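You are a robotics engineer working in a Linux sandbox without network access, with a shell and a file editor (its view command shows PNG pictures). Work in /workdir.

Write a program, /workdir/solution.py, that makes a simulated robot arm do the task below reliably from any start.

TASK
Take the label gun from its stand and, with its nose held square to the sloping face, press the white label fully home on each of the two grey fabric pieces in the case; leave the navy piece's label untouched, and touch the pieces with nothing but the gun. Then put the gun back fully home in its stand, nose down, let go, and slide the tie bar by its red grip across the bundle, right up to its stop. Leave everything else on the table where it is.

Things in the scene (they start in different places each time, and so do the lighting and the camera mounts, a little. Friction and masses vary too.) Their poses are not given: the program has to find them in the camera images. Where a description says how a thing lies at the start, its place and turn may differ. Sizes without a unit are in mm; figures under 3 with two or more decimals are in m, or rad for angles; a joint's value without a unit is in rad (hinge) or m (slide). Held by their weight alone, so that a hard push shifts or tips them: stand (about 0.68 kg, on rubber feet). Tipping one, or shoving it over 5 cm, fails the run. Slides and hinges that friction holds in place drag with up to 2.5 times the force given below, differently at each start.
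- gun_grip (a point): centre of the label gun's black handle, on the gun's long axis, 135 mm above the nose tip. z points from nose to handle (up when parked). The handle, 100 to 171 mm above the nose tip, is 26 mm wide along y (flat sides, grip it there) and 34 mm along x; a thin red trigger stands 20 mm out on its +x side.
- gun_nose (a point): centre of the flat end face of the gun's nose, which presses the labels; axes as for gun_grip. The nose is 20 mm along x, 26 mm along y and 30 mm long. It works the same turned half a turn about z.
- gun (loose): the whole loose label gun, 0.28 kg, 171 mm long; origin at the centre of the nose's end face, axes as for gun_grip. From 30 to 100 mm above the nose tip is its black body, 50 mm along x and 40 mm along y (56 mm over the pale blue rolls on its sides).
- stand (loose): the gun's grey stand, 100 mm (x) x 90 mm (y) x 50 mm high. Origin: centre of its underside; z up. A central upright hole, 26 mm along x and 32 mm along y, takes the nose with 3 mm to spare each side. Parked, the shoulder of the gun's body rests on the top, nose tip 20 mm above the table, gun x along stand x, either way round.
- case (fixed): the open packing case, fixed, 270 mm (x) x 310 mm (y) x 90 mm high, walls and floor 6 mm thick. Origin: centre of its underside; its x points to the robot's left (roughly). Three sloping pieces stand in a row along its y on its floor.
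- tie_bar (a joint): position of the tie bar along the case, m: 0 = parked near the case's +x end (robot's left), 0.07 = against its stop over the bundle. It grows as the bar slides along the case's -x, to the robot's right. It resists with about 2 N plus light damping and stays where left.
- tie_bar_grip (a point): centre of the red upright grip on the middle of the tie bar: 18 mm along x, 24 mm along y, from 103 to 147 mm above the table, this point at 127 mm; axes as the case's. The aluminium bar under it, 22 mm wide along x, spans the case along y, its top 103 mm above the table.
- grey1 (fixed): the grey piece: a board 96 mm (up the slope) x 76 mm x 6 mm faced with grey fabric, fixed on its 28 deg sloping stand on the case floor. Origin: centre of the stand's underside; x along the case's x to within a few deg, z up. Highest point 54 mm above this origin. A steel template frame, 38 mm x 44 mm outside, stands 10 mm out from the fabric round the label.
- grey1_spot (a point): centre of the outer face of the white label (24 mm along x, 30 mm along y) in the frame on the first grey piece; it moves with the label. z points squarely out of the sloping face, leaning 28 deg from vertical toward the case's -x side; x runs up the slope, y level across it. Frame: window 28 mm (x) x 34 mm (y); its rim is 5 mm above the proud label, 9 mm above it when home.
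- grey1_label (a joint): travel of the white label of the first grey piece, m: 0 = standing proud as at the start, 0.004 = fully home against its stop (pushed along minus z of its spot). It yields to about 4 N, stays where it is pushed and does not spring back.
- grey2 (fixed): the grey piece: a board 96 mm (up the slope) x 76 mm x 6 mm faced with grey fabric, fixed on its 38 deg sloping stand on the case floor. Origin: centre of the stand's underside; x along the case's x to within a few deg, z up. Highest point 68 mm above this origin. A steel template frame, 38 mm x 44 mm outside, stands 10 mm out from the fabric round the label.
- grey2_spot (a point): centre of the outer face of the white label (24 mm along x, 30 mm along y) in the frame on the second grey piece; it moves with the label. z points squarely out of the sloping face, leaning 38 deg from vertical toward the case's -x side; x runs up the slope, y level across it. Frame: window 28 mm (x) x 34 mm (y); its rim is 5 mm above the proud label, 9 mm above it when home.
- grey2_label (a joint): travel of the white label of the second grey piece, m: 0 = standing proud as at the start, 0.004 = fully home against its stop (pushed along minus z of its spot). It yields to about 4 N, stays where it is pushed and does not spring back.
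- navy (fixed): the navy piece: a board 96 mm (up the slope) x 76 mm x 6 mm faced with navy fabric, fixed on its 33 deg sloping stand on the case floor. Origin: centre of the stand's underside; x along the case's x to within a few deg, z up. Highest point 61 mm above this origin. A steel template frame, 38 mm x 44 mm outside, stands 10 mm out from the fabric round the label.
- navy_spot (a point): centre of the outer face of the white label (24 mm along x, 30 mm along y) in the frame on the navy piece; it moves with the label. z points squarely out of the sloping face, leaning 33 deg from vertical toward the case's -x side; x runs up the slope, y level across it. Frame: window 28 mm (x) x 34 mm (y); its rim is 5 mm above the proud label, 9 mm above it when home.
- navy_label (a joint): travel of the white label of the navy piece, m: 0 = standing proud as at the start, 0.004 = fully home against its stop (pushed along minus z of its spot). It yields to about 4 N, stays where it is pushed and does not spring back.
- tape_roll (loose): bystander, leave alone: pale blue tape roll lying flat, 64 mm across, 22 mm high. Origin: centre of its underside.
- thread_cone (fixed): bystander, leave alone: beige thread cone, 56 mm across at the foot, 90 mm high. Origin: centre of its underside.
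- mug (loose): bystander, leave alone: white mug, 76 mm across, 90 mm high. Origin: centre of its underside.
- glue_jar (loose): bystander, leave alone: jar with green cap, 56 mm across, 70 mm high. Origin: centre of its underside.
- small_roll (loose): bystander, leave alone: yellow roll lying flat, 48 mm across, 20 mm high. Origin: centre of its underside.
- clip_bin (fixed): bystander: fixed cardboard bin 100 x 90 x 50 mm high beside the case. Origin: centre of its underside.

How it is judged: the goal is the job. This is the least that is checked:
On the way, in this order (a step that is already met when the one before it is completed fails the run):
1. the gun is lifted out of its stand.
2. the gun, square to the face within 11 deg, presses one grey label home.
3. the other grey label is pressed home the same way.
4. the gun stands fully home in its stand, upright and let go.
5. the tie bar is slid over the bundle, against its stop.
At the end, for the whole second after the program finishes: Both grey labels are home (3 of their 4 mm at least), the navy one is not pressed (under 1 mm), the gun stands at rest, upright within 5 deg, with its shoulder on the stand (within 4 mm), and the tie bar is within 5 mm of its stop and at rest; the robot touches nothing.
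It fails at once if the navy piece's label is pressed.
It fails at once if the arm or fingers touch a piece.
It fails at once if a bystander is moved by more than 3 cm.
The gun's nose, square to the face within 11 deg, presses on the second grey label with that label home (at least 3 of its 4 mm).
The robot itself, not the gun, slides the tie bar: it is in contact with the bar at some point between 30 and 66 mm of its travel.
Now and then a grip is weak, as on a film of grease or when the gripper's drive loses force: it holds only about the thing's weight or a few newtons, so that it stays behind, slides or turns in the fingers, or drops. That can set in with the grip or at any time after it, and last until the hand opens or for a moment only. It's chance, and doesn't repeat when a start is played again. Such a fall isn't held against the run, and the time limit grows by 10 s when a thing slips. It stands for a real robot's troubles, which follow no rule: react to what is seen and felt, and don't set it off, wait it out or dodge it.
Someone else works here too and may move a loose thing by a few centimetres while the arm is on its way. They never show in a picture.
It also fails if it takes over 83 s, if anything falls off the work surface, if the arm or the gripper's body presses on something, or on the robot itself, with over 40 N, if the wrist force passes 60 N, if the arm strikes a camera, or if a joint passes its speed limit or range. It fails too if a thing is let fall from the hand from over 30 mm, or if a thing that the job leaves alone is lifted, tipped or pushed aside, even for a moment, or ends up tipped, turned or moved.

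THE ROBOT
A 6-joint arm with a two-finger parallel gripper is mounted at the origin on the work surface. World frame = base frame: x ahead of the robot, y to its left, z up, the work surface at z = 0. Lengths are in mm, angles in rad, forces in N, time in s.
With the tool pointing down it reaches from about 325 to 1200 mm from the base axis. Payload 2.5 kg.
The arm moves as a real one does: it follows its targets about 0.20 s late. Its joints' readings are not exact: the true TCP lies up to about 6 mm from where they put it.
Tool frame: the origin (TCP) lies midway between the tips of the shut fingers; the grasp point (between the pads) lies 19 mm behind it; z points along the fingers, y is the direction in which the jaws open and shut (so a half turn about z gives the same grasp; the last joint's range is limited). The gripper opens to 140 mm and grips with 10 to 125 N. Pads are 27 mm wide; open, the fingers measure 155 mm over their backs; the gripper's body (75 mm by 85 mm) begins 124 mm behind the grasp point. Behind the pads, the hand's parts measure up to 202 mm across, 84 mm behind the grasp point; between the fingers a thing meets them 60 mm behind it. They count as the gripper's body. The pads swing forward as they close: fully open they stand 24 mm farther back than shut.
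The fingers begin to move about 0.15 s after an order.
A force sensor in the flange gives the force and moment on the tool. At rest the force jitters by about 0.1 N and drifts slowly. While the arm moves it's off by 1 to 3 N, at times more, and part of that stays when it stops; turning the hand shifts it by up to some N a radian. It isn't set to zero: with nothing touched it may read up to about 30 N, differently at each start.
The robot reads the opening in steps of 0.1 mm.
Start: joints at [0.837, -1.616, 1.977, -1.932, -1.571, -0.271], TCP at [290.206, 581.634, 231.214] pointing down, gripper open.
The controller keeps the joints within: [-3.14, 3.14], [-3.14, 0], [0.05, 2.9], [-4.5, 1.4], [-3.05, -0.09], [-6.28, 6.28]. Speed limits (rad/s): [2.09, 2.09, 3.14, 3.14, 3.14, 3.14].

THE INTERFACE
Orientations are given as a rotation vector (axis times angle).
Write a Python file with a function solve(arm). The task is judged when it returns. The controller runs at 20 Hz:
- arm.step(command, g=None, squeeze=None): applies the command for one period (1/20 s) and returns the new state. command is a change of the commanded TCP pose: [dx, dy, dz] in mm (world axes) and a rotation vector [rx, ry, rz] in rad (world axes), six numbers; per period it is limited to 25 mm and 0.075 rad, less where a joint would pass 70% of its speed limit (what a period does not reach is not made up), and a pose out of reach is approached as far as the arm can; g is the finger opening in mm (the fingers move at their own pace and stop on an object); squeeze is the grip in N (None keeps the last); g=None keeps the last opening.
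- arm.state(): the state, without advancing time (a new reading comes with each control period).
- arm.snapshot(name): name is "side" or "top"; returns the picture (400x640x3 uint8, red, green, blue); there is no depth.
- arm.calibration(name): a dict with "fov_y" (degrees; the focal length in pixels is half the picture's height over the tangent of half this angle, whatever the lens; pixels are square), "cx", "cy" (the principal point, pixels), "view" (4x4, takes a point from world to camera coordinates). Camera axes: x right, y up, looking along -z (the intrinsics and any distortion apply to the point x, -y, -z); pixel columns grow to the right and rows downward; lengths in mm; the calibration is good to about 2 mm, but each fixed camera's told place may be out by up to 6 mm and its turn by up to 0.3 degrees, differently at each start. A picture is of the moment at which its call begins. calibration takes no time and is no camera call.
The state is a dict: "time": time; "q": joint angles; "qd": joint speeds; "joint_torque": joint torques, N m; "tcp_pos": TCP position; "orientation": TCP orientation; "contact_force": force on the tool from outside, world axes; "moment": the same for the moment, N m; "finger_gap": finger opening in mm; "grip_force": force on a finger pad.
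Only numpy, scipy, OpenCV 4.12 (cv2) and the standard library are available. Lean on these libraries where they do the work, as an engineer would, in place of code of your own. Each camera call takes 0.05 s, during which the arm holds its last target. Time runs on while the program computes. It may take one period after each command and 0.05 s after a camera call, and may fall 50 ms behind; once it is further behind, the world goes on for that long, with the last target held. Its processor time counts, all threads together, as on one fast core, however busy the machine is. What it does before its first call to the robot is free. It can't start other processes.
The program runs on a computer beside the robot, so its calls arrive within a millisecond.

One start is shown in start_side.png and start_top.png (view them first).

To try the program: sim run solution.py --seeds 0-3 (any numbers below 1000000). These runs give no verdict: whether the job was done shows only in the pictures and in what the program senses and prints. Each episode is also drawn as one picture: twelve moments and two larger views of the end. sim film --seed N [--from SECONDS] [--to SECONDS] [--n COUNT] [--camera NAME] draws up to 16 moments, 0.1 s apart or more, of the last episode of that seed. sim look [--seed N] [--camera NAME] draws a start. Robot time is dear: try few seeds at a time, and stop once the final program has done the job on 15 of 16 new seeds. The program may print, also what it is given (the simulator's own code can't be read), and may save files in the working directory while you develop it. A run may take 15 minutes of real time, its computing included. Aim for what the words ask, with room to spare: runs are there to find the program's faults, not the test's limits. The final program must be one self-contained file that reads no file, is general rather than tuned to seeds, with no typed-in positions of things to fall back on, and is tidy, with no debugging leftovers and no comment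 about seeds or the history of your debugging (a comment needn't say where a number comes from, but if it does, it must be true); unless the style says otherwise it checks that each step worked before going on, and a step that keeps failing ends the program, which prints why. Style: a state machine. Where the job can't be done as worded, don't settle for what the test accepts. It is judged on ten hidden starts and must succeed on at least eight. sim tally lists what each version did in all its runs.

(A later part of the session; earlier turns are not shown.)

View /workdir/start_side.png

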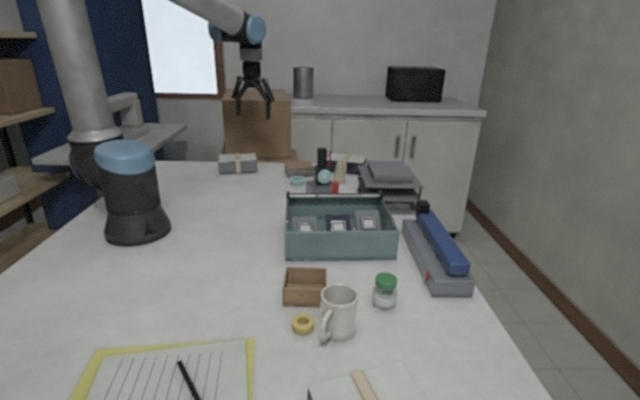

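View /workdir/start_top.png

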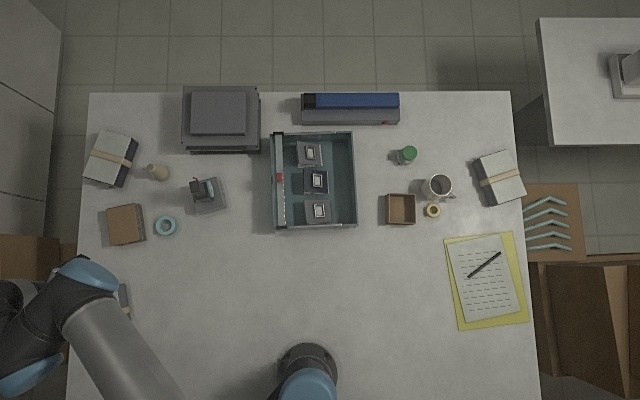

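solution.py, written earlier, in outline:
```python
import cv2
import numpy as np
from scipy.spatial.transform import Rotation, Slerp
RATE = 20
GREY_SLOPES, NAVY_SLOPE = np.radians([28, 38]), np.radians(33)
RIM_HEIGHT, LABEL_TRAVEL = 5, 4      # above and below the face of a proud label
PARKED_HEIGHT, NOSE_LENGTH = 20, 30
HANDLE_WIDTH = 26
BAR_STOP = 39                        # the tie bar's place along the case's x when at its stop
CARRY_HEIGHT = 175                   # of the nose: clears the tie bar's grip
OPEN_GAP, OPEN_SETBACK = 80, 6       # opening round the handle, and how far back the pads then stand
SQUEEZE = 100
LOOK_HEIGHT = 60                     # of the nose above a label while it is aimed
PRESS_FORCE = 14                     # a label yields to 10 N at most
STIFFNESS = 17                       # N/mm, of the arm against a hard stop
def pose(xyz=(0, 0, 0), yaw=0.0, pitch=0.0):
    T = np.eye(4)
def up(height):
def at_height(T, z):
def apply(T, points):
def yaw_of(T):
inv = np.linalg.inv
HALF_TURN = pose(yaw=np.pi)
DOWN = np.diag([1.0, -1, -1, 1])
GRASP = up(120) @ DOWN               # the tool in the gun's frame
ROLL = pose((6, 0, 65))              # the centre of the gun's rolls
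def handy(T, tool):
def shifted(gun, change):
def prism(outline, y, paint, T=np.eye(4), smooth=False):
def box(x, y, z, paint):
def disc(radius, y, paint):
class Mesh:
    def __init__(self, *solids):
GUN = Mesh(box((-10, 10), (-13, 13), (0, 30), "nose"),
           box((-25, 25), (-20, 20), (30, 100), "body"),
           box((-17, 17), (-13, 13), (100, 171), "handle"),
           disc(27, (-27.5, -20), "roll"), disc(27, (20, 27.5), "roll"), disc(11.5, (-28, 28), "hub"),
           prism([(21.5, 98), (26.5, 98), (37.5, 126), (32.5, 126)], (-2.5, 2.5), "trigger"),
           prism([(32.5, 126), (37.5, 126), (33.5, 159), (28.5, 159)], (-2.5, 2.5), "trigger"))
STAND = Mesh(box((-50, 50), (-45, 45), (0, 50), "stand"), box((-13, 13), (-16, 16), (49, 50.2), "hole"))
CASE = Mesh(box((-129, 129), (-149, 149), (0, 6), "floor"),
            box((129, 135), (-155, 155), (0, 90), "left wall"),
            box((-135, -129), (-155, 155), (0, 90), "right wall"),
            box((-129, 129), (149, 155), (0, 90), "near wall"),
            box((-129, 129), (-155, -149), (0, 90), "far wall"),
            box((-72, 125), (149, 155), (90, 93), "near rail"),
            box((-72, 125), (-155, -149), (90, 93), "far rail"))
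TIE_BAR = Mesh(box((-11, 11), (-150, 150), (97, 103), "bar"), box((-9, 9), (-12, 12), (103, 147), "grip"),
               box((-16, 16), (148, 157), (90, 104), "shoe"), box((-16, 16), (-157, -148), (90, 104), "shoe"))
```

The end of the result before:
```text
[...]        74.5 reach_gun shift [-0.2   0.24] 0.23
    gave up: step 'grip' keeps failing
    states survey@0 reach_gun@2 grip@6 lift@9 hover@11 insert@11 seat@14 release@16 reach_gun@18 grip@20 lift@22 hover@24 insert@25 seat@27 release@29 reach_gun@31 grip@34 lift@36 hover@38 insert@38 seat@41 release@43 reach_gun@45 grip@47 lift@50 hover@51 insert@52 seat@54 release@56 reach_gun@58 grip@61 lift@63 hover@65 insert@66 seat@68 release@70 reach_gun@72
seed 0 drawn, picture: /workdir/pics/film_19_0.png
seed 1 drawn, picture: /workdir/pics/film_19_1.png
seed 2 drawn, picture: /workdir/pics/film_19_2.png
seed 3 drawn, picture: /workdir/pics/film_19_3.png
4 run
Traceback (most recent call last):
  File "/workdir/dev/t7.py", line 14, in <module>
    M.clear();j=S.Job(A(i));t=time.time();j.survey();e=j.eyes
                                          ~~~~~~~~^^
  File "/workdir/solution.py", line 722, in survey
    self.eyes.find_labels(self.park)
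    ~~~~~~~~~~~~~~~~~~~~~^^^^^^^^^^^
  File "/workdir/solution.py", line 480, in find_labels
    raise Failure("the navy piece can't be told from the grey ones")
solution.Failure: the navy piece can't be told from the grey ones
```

```bash
cd /workdir; cat > dev/u2.py <<'E'
import sys,time,pickle,glob;sys.path.insert(0,'/workdir')
import solution as S,numpy as np,cv2
from solution import *
np.set_printoptions(precision=2,suppress=True,linewidth=190)
def load(key):
    r=pickle.load(open(f'/workdir/dev/r{key}.pkl','rb'))
    class A:
        k=0
        def calibration(s,n): return r['cal'][n]
        def snapshot(s,n):
            p=r['pics'][s.k];assert p[0]==n;s.k+=1;return p[3]
    e=Eyes(A());vars(e).update({k:v for k,v in r['eyes'].items()});return r,e
def tool(s,err):
    T=pose(s['tcp_pos']+err);T[:3,:3]=Rotation.from_rotvec(s['orientation']).as_matrix();return T
def show(view,p,size=300):
    view.prepare(p,.6)
    a=crop(view.image,view.window);b=view.predicted(p)
    r=np.full_like(a,128);r[view.used]+=view.residual(p)*5
    f=size/max(a.shape[:2])
    out=np.zeros((size,3*size,3),np.uint8)
    for k,x in enumerate((a,b,r)):
        if k<2: x=255*(np.clip(x,0,255)/255)**.75
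        x=cv2.resize(np.clip(x,0,255).astype(np.uint8)[...,::-1],None,fx=f,fy=f,interpolation=cv2.INTER_CUBIC)[:size,:size]
        out[:x.shape[0],k*size:k*size+x.shape[1]]=x
    return out
def sheet(L,cols,name='/workdir/dev/z.png'):
    L=list(L)
    while len(L)%cols: L.append(np.zeros_like(L[0]))
    cv2.imwrite(name,np.vstack([np.hstack(L[i:i+cols]) for i in range(0,len(L),cols)]))
FITS=[];_f=S.fit
def _fit(views,*a,**k):
    r=_f(views,*a,**k);FITS.append((views,*r));return r
S.fit=_fit
E
cat > dev/t8.py <<'E'
from u2 import *
L=[]
for key in('083857','189519','317162'):
    r,e=load(key);ev=[x for x in r['ev'] if x[0]=='lift'][0];e.arm.k=ev[2]
    side=e.picture('side');T=tool(r['pics'][ev[2]][2],ev[3]);FITS.clear()
    print(e.gun_slip(side,T,T@ev[4]),[(f[1],f[2]) for f in FITS]);v,p,_=FITS[0];L+=[show(v[0],p),show(v[0],p*0)]
for key,k in(('033549',0),('033549',2),('317162',0)):
    r,e=load(key);n,a,res,spot,t=r['aims'][k];e.arm.k=n-4;FITS.clear();e.aim(*a);v,p,_=FITS[0];L+=[show(x,p) for x in v]
sheet(L,2)
E
cd dev; python3 t8.py
```

View /workdir/dev/z.png

```text
[ 0.52  4.72 -0.  ] [(array([ 0.52,  4.72, -0.  ]), np.float64(0.16658613085746765)), (array([0.35, 4.81, 0.01]), np.float64(0.17542381584644318)), (array([ 71.29, -75.29,  -0.18]), np.float64(0.4532739520072937)), (array([ 0.53,  4.78, -0.  ]), np.float64(0.1669194996356964))]
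[ 0.54  1.99 -0.  ] [(array([ 0.54,  1.99, -0.  ]), np.float64(0.19953854382038116))]
[-0.7   1.39 -0.  ] [(array([-0.7 ,  1.39, -0.  ]), np.float64(0.22388151288032532))]
```

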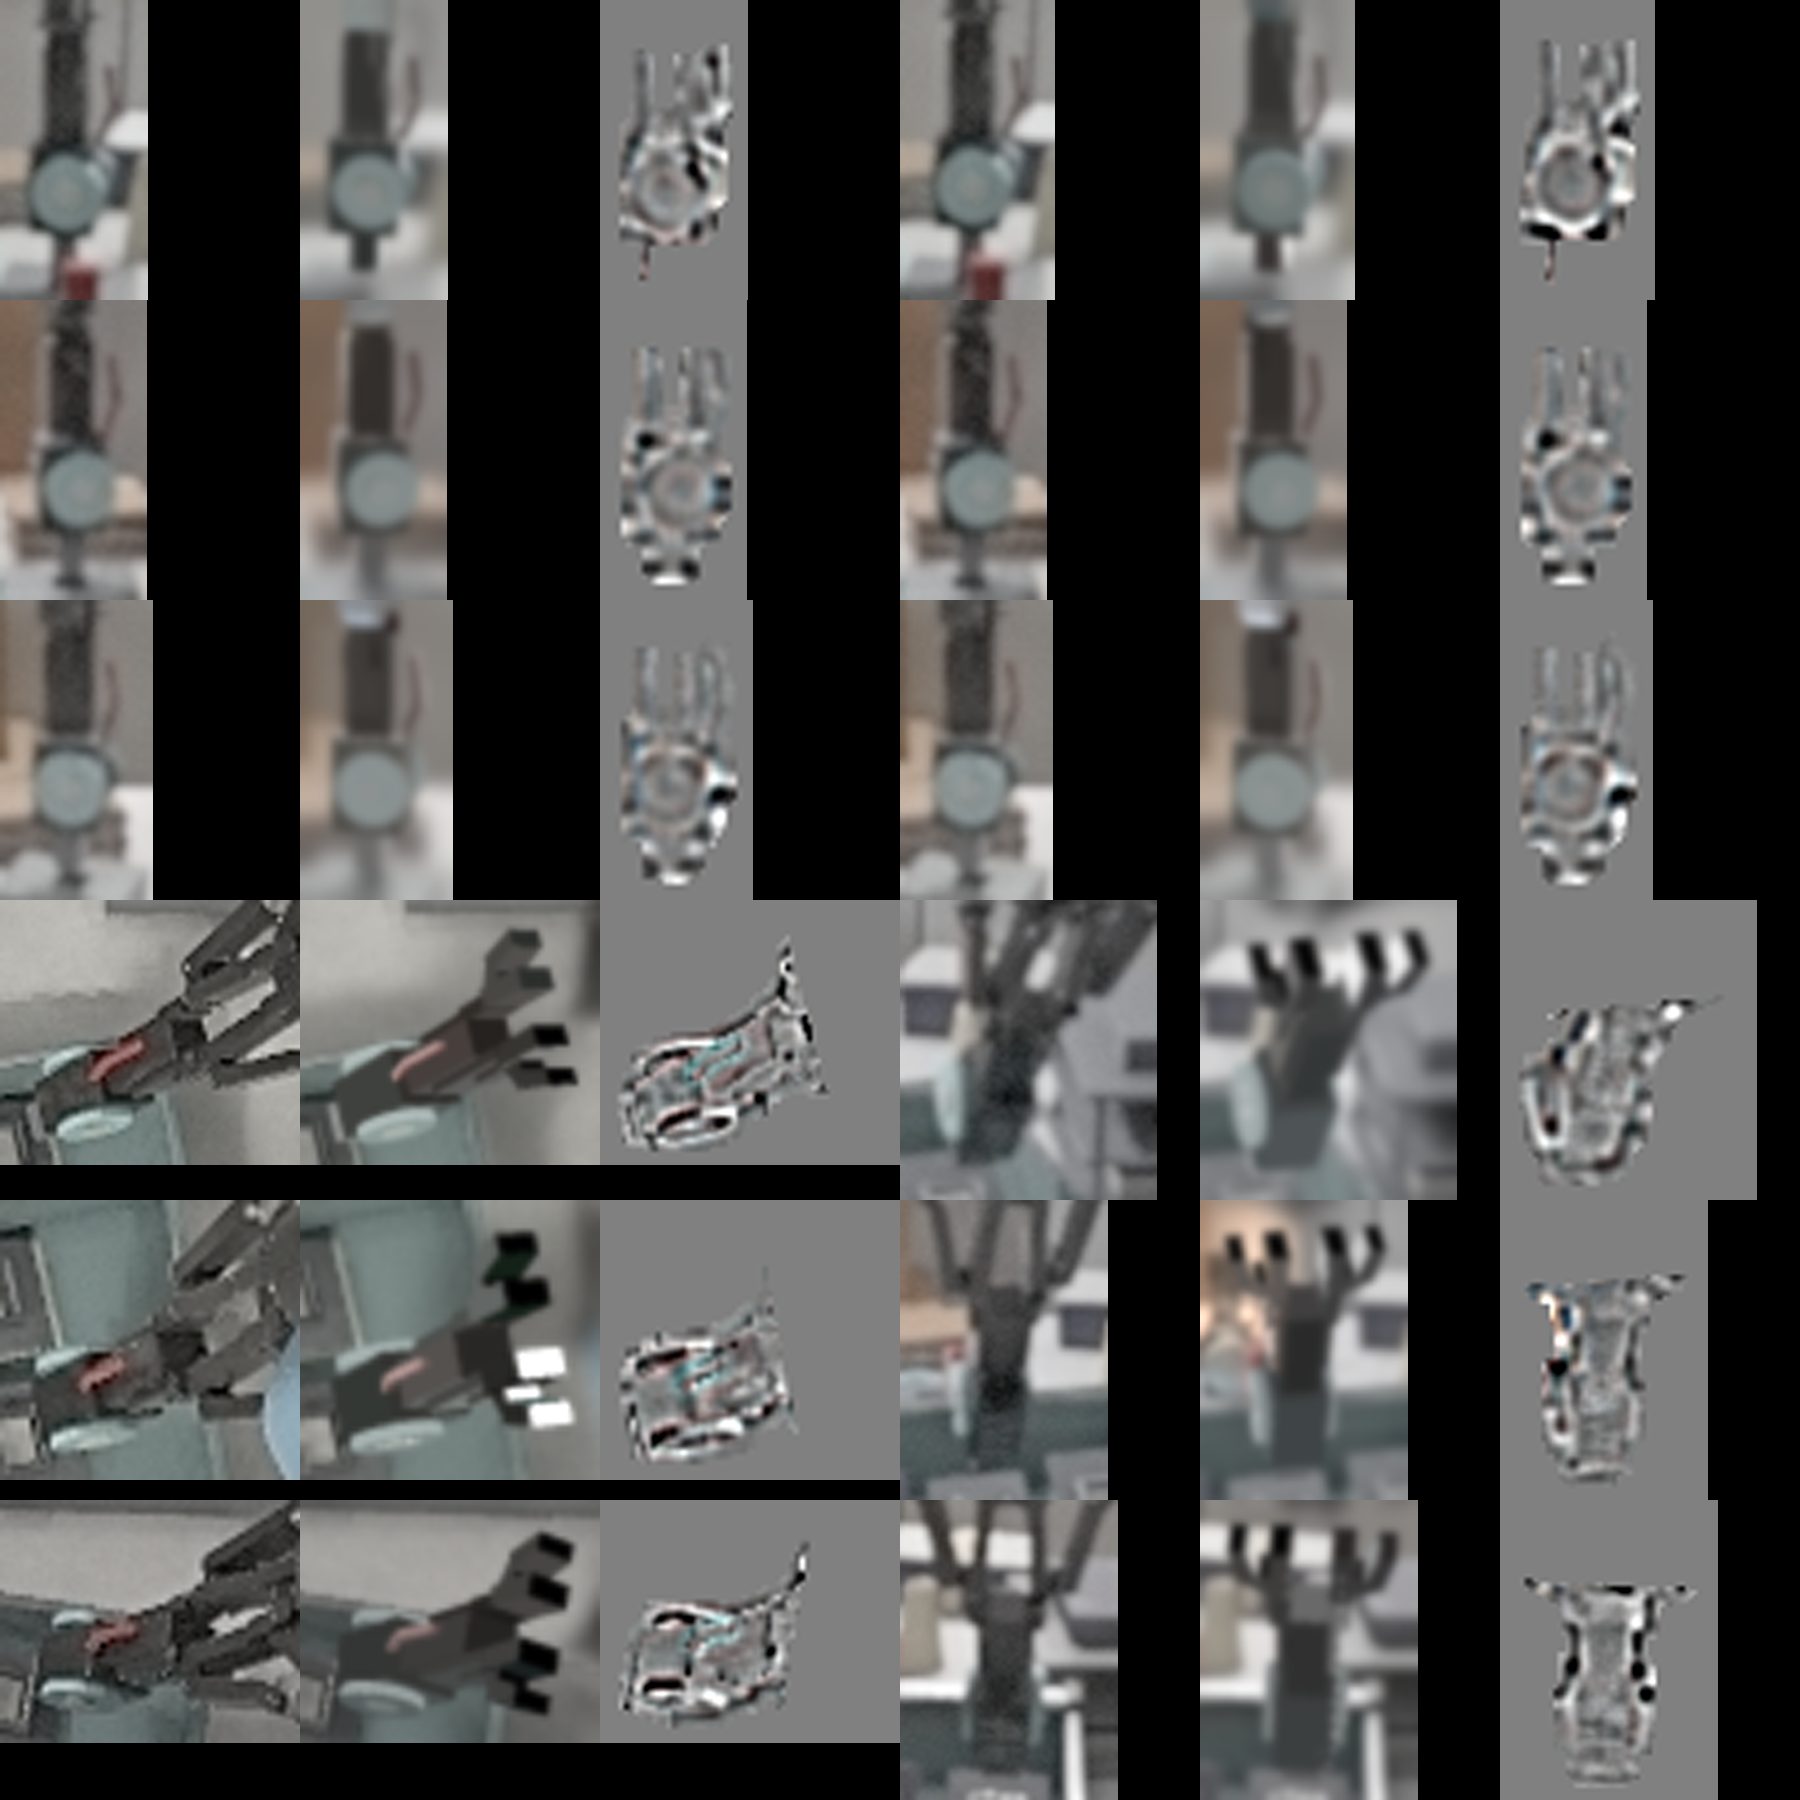

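```bash
cd /workdir/dev; cat > t9.py <<'E'
from u2 import *
import multiprocessing as mp
KEYS=('083857','189519','317162','033549')
def evaluate(key,cfg):
    r,e=load(key);g=cfg.get('gamma',1)
    pic=Eyes.picture
    tr=lambda im:(150*(im/150)**g).astype(np.float32)
    e.top.blur=cfg.get('bt',.55);e.side.blur=cfg.get('bs',1.)
    e.picture=lambda n,c=2:tr(pic(e,n,c));e.arm.k=0
    t0,s0=pic(e,'top',3),pic(e,'side',3);e.first_top,e.first_side=tr(t0),tr(s0)
    wh=S.whitened;S.whitened=lambda im:wh((im/150)**(1/g))
    FITS.clear();park=e.find_gun(e.first_top);m=[FITS[-1][2]];e.find_case(park);cs=e.case_shift.copy();e.stand_shift,mm=e.side_shift(e.first_side,park,e.case_shift);m.append(mm)
    e.find_labels(park);m.append(FITS[-1][2]);dv=e.case_shift[1]-cs[1]
    ev=[x for x in r['ev'] if x[0]=='lift'][0];e.arm.k=ev[2]
    T=tool(r['pics'][ev[2]][2],ev[3]);T[:3,3]+=(park-ev[5])[:3,3];FITS.clear();sl=e.gun_slip(e.picture('side'),T,T@ev[4]);m.append(FITS[0][2])
    out=[];am=[];lo=[]
    for t,true,err,trav in r.get('probes',[]):
        for n,a,res,spot,ta in ([x for x in r['aims'] if x[4]<t][-1],[x for x in r['aims'] if x[4]>t][0]):
            e.arm.k=n-4;raw=tool(r['pics'][n-1][2],0*err);E,mis,ch,lm=e.aim(*a)[:4];etot=a[0][:3,3]-raw[:3,3]+E
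            sp=min(e.spots,key=lambda s:np.linalg.norm(s-spot))
            home=true.copy();home[:3,3]+=etot-err+2.5*home[:3,2]-.3*home[:3,2]
            out.append(apply(inv(sp),(home@a[1])[:3,3])+(0,0,4));am.append(mis);lo.append(ch*[1,1,57.3])
    S.whitened=wh
    return m,dv,sl,out,am,lo
def report(cfg,keys=KEYS,full=False):
    with mp.Pool(4) as P:R=P.starmap(evaluate,[(k,cfg) for k in keys])
    o=np.array(sum([x[3] for x in R],[]));lo=np.array(sum([x[5] for x in R],[]))
    print(cfg,'misfit',np.mean([x[0] for x in R],0).round(3),np.mean(sum([x[4] for x in R],[])).round(3),'dv',np.array([x[1] for x in R]),'liftz',np.array([x[2][1] for x in R]),'\n     err',o.mean(0),o.std(0),'loose',lo.mean(0),lo.std(0))
    if full: print(np.c_[o,lo])
if __name__=='__main__':
    report({},full=True)
    for c in (dict(gamma=1.6),dict(gamma=2.2),dict(gamma=.6),dict(bt=.4,bs=.8),dict(bt=.7,bs=1.2)):report(c)
E
OMP_NUM_THREADS=1 python3 t9.py
```

```text
{} misfit [0.27 0.22 0.24 0.2 ] 0.257 dv [ 0.26  0.45  0.25 -0.05] liftz [4.82 1.63 1.31 0.74] 
     err [-3.15 -0.11 -0.28] [1.55 0.57 1.41] loose [-0.76  0.19 -0.96] [2.36 3.   0.85]
[[-2.61  0.05 -0.2  -3.46 -2.32  0.46]
 [-2.7   0.2  -0.67 -3.34 -3.61  0.27]
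 [-2.53 -0.94  0.67 -2.35 -1.56 -1.32]
 [-2.31 -1.27  0.72 -3.93  0.36 -1.3 ]
 [-2.01  0.33  0.69 -1.14 -3.94 -1.41]
 [-1.73  0.3  -0.07 -1.2  -3.33 -1.83]
 [-1.53 -0.22  1.76 -1.44  3.21 -0.64]
 [-1.43  0.07  1.78 -1.45  2.16 -1.1 ]
 [-4.84  0.64 -1.95  3.11  0.93  0.36]
 [-4.89  0.59 -1.72  2.52  1.22 -1.14]
 [-5.56 -0.51 -2.05  1.4   5.36 -2.06]
 [-5.72 -0.55 -2.36  2.16  3.81 -1.83]]
{'gamma': 1.6} misfit [0.23 0.23 0.28 0.22] 0.266 dv [ 0.17  0.4   0.12 -0.04] liftz [5.43 2.08 1.19 0.79] 
     err [-4.14 -0.46 -0.64] [2.16 0.55 3.63] loose [-0.65  0.57 -0.7 ] [2.56 2.56 0.98]
{'gamma': 2.2} misfit [0.2  0.24 0.32 0.24] 0.292 dv [0.05 0.3  0.03 0.03] liftz [4.55 2.35 1.36 0.57] 
     err [-4.36 -0.54 -1.68] [1.53 0.33 3.14] loose [-1.62  0.75 -0.45] [2.99 4.   1.22]
{'gamma': 0.6} misfit [0.29 0.23 0.22 0.2 ] 0.265 dv [ 0.22  0.46  0.22 -0.03] liftz [5.1  1.54 1.53 0.28] 
     err [-3.21 -0.04  0.06] [1.46 0.68 1.28] loose [-0.62  0.7  -1.27] [2.17 2.41 0.77]
{'bt': 0.4, 'bs': 0.8} misfit [0.26 0.22 0.23 0.19] 0.26 dv [ 0.24  0.51  0.19 -0.01] liftz [5.17 2.29 1.62 0.21] 
     err [-3.28 -0.3  -0.27] [1.42 0.55 1.36] loose [-0.83  0.4  -0.98] [2.14 2.69 0.91]
{'bt': 0.7, 'bs': 1.2} misfit [0.27 0.23 0.26 0.23] 0.26 dv [ 0.22  0.37  0.26 -0.11] liftz [4.58 2.16 1.2  0.16] 
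     err [-3.16  0.1  -0.41] [1.6  0.52 1.55] loose [-1.05  0.38 -1.12] [2.46 2.73 0.81]
```

```bash
cd /workdir/dev; cat > t8.py <<'E'
from u2 import *
L=[]
for key in('083857','189519','317162','033549'):
    r,e=load(key);FITS.clear();park=e.find_gun(e.first_top);v,p,m=FITS[-1];L+=[show(v[0],p)]
    print(e.side_shift(e.first_side,park,e.case_shift));v,p,m=FITS[-1];L+=[show(v[0],p)]
sheet(L,2)
d=pickle.load(open('g10.pkl','rb'));a=np.mean(d['top'],0)[120:250,250:380,::-1]
cv2.imwrite('T.png',cv2.resize(a*1.4,None,fx=5,fy=5))
E
python3 t8.py
```

View /workdir/dev/z.png

View /workdir/dev/T.png

```text
(array([1.04, 1.93]), np.float64(0.23564262688159943))
(array([-1.84, -0.32]), np.float64(0.1842070072889328))
(array([-0.46, -0.29]), np.float64(0.2709600329399109))
(array([2.29, 1.47]), np.float64(0.17861512303352356))
[ WARN:0@2.781] global loadsave.cpp:1063 imwrite_ Unsupported depth image for selected encoder is fallbacked to CV_8U.
```

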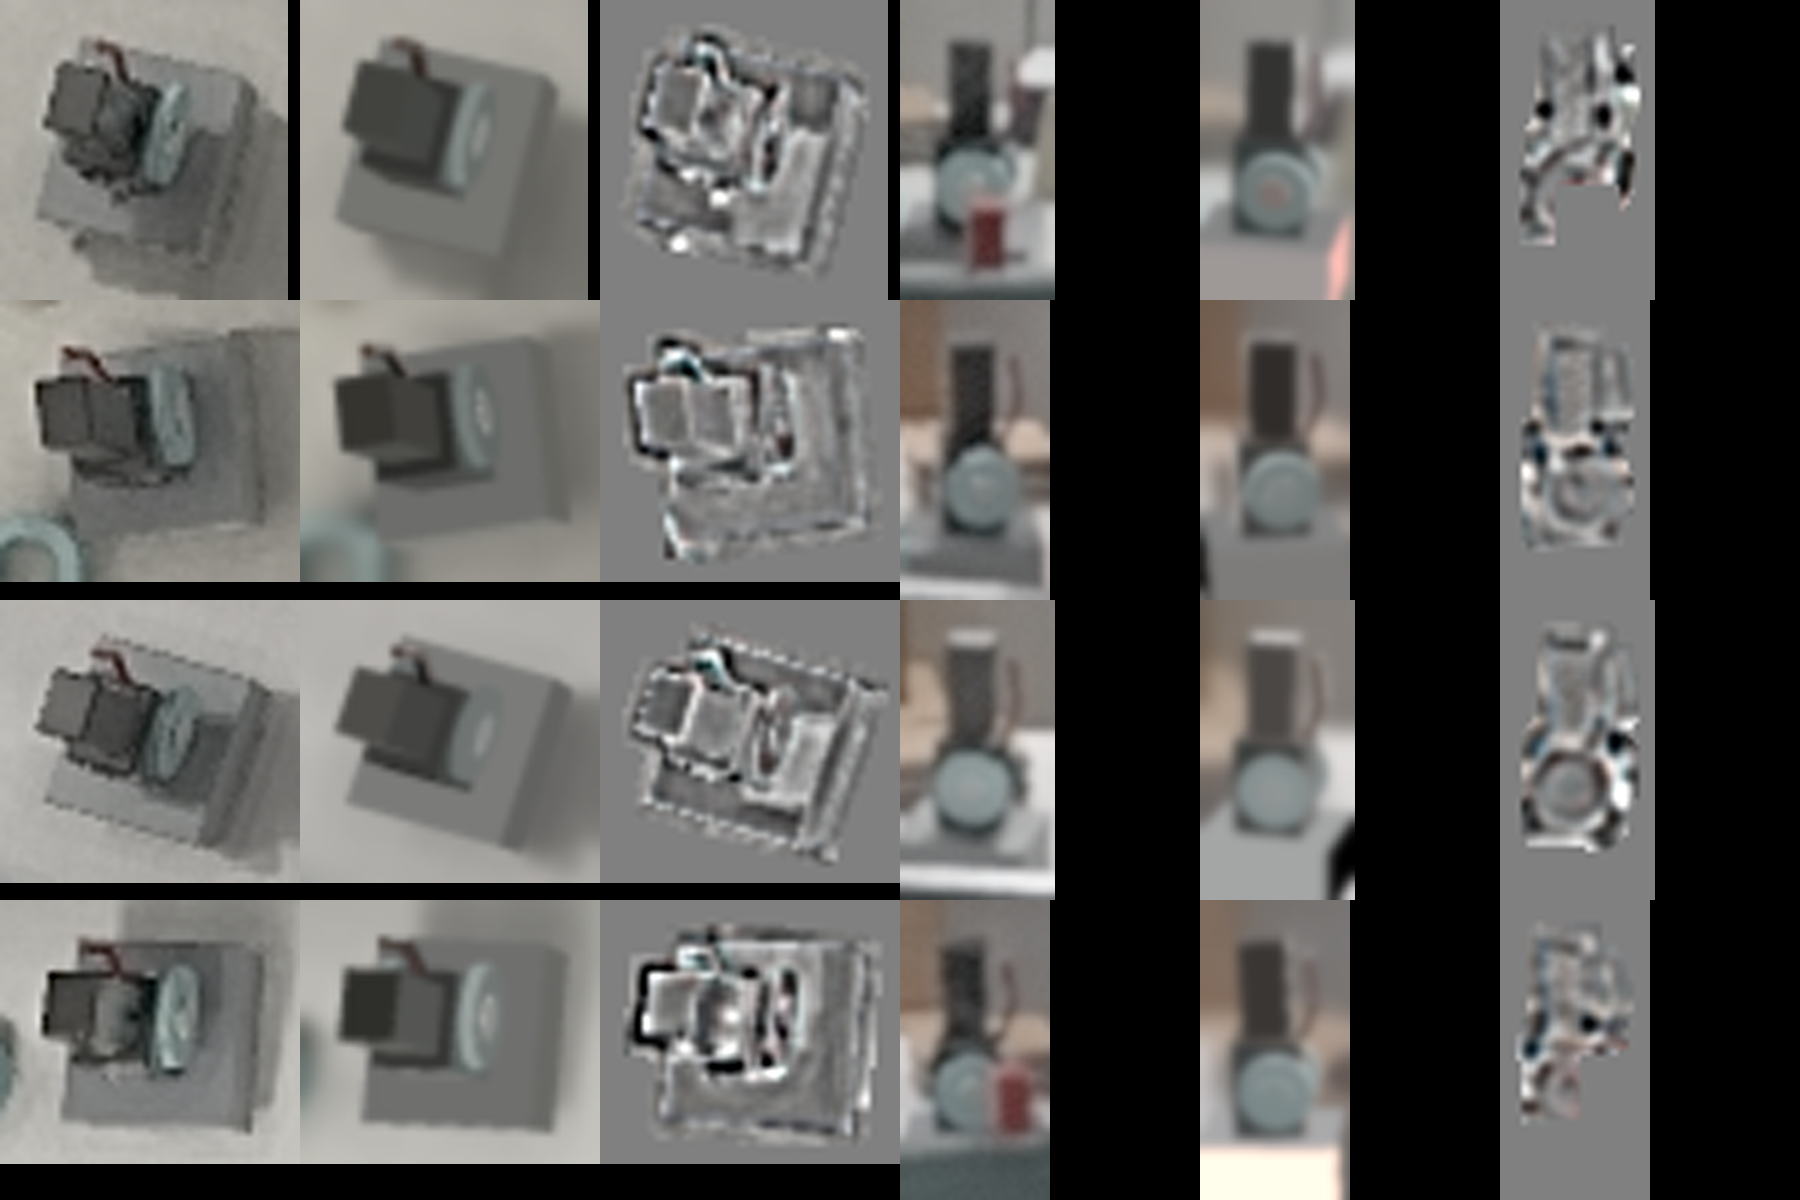

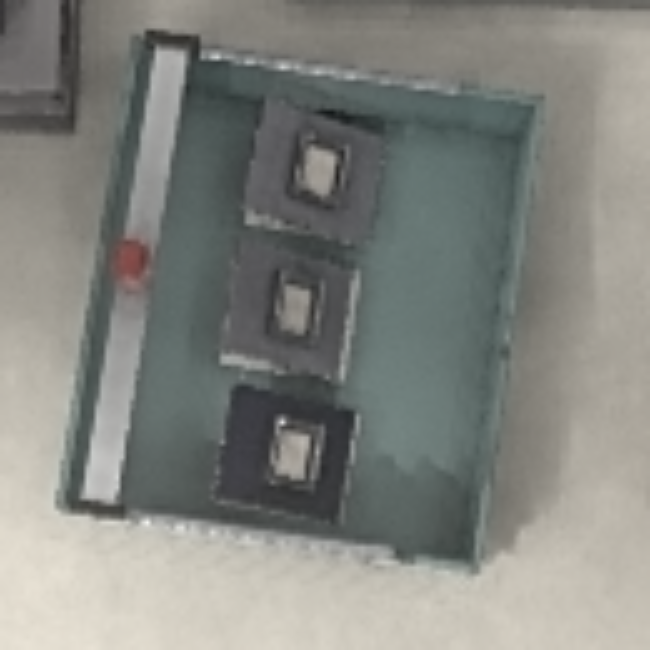

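```bash
cd /workdir/dev; cat > t10.py <<'E'
from u2 import *
import multiprocessing as mp
def bev(x,y,z,paint,b):
    o=[(x[0]+b,z[0]),(x[1]-b,z[0]),(x[1],z[0]+b),(x[1],z[1]-b),(x[1]-b,z[1]),(x[0]+b,z[1]),(x[0],z[1]-b),(x[0],z[0]+b)]
    return [(c,n,p,k if k<2 else {2:5,3:2,4:3,5:3,6:3,7:4,8:5,9:5}[k]) for c,n,p,k in prism(o,y,paint)]
def gun(b=0,rr=27,yo=27.5,yi=20,tw=2.5):
    B=(lambda *a:bev(*a,b)) if b else box
    return Mesh(box((-10, 10), (-13, 13), (0, 30), "nose"),B((-25, 25), (-yi, yi), (30, 100), "body"),B((-17, 17), (-13, 13), (98, 171), "handle"),
           disc(rr, (-yo, -yi), "roll"), disc(rr, (yi, yo), "roll"), disc(11.5, (-yo-.5, yo+.5), "hub"),
           prism([(21.5, 98), (26.5, 98), (37.5, 126), (32.5, 126)], (-tw,tw), "trigger"),prism([(32.5, 126), (37.5, 126), (33.5, 159), (28.5, 159)], (-tw,tw), "trigger"))
def evaluate(key,cfg):
    r,e=load(key);S.GUN=gun(**cfg.get('g',{}));out=[]
    for t,true,err,trav in r.get('probes',[]):
        for n,a,res,sp,ta in ([x for x in r['aims'] if x[4]<t][-1],[x for x in r['aims'] if x[4]>t][0]):
            e.arm.k=n-4;raw=tool(r['pics'][n-1][2],0*err);T,held=a[:2]
            top,side=e.picture('top'),e.picture('side');held2=shifted(held,cfg.get('slip',(0,0,0)))
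            def scene(p):
                hand=pose(p[:3])@T;return hand_with_gun(hand,shifted(hand@held2,p[3:]))
            palm=[(PALM,T@up(-cfg.get('cut',104)))]
            views=[View(e.top,top,scene,None,(0,0),e.top.hidden_by(palm),e.first_top),View(e.side,side,scene,None,e.case_shift,e.side.hidden_by(palm,e.case_shift),e.first_side)]
            p,m=S.fit(views,np.zeros(6),(1.5,)*5+(.03,),(3,2,1.5,1,.6,.6,.6),spread=np.array([99,99,99,*cfg.get('sp',(1e-3,1e-3,1e-5))]))
            home=true.copy();home[:3,3]+=T[:3,3]-raw[:3,3]+p[:3]-err+2.2*home[:3,2]
            x=apply(inv(sp),shifted(home@held2,p[3:])[:3,3])+(0,0,4)
            out.append([*x,x[0]-x[2]*sp[2,0]/sp[2,2],m,*p[3:]*[1,1,57.3]])
    return out
def report(cfg,keys=('189519','317162','033549'),full=False):
    with mp.Pool(4) as P:o=np.array(sum(P.starmap(evaluate,[(k,cfg) for k in keys]),[]))
    print(cfg,'\n    ',o.mean(0),o.std(0),o[:,4].mean().round(3))
    if full:print(o)
if __name__=='__main__':
    for c in [{},dict(g=dict(b=2)),dict(g=dict(b=3.5)),dict(g=dict(rr=26)),dict(g=dict(yi=19)),dict(g=dict(yo=26.5)),dict(g=dict(tw=3.5)),dict(cut=40),dict(cut=70),dict(cut=140),dict(sp=(9,9,1e-5)),dict(sp=(9,9,.3)),dict(sp=(.3,.3,.3)),
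      dict(slip=(-9,-2,.1)),dict(slip=(-9,-2,.1),sp=(9,9,.3)),dict(slip=(-24,-5,.3),sp=(9,9,.3)),dict(slip=(0,10,0),sp=(9,9,.3)),dict(slip=(0,10,0))]:report(c)
E
OMP_NUM_THREADS=1 python3 t10.py
```

```text
{} 
     [-3.15 -0.12 -0.24 -3.01  0.26 -0.   -0.   -0.  ] [1.5  0.57 1.34 0.8  0.04 0.   0.   0.  ] 0.258
{'g': {'b': 2}} 
     [-3.11 -0.06 -0.47 -2.8   0.25 -0.   -0.   -0.  ] [1.32 0.52 1.15 0.7  0.04 0.   0.   0.  ] 0.246
{'g': {'b': 3.5}} 
     [-2.92  0.04 -0.48 -2.6   0.24 -0.   -0.   -0.  ] [1.31 0.5  1.07 0.71 0.03 0.   0.   0.  ] 0.242
{'g': {'rr': 26}} 
     [-2.91 -0.16 -0.33 -2.71  0.25 -0.   -0.   -0.  ] [1.42 0.52 1.17 0.8  0.04 0.   0.   0.  ] 0.251
{'g': {'yi': 19}} 
     [-3.05 -0.01 -0.16 -2.96  0.26 -0.   -0.   -0.  ] [1.45 0.52 1.31 0.82 0.04 0.   0.   0.  ] 0.257
{'g': {'yo': 26.5}} 
     [-2.97 -0.09 -0.04 -2.96  0.24 -0.    0.   -0.  ] [1.54 0.57 1.38 0.8  0.04 0.   0.   0.  ] 0.238
{'g': {'tw': 3.5}} 
     [-3.24 -0.09 -0.26 -3.07  0.26 -0.   -0.   -0.  ] [1.53 0.57 1.42 0.79 0.04 0.   0.   0.  ] 0.259
{'cut': 40} 
     [-3.13 -0.23  0.02 -3.23  0.21 -0.    0.   -0.  ] [0.68 1.02 1.97 0.9  0.04 0.   0.   0.  ] 0.214
{'cut': 70} 
     [-3.34 -0.06 -0.23 -3.21  0.23 -0.    0.   -0.  ] [0.67 0.57 1.29 0.84 0.03 0.   0.   0.  ] 0.23
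{'cut': 140} 
     [-3.33 -0.11 -0.2  -3.25  0.33 -0.   -0.   -0.  ] [1.14 0.35 0.69 0.94 0.05 0.   0.   0.  ] 0.327
{'sp': (9, 9, 1e-05)} 
     [-3.5  -0.06 -0.33 -3.34  0.25 -1.03  0.24 -0.  ] [0.92 0.56 2.36 0.95 0.03 2.73 4.05 0.  ] 0.246
{'sp': (9, 9, 0.3)} 
     [-2.07 -0.04 -0.3  -1.93  0.24 -0.72  0.31 -1.06] [1.37 0.48 1.65 1.08 0.03 2.48 2.89 0.88] 0.241
{'sp': (0.3, 0.3, 0.3)} 
     [-1.63 -0.03 -0.32 -1.48  0.25 -0.2  -0.05 -1.24] [1.8  0.46 1.31 1.51 0.03 0.57 0.24 1.08] 0.245
{'slip': (-9, -2, 0.1)} 
     [-14.83  -1.25  -4.3  -12.15   0.33   0.     0.    -0.  ] [1.55 0.56 2.   1.6  0.03 0.   0.   0.  ] 0.326
{'slip': (-9, -2, 0.1), 'sp': (9, 9, 0.3)} 
     [-3.63 -0.35 -2.54 -2.07  0.24  6.55  0.61 -6.7 ] [1.6  0.61 1.8  1.11 0.03 2.47 1.96 0.71] 0.241
{'slip': (-24, -5, 0.3), 'sp': (9, 9, 0.3)} 
     [-19.92  -0.81  -2.41 -17.77   0.32  12.05   5.   -11.48] [13.88  1.08  6.49 17.91  0.06  7.82  3.58  7.01] 0.321
{'slip': (0, 10, 0), 'sp': (9, 9, 0.3)} 
     [-3.02  0.04  1.53 -3.9   0.25 -0.45 -7.64  0.36] [3.33 0.73 2.59 3.85 0.05 2.64 3.56 2.85] 0.253
{'slip': (0, 10, 0)} 
     [-1.    0.77  5.   -4.17  0.3  -0.   -0.   -0.  ] [1.71 0.73 1.93 0.71 0.04 0.   0.   0.  ] 0.303
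```

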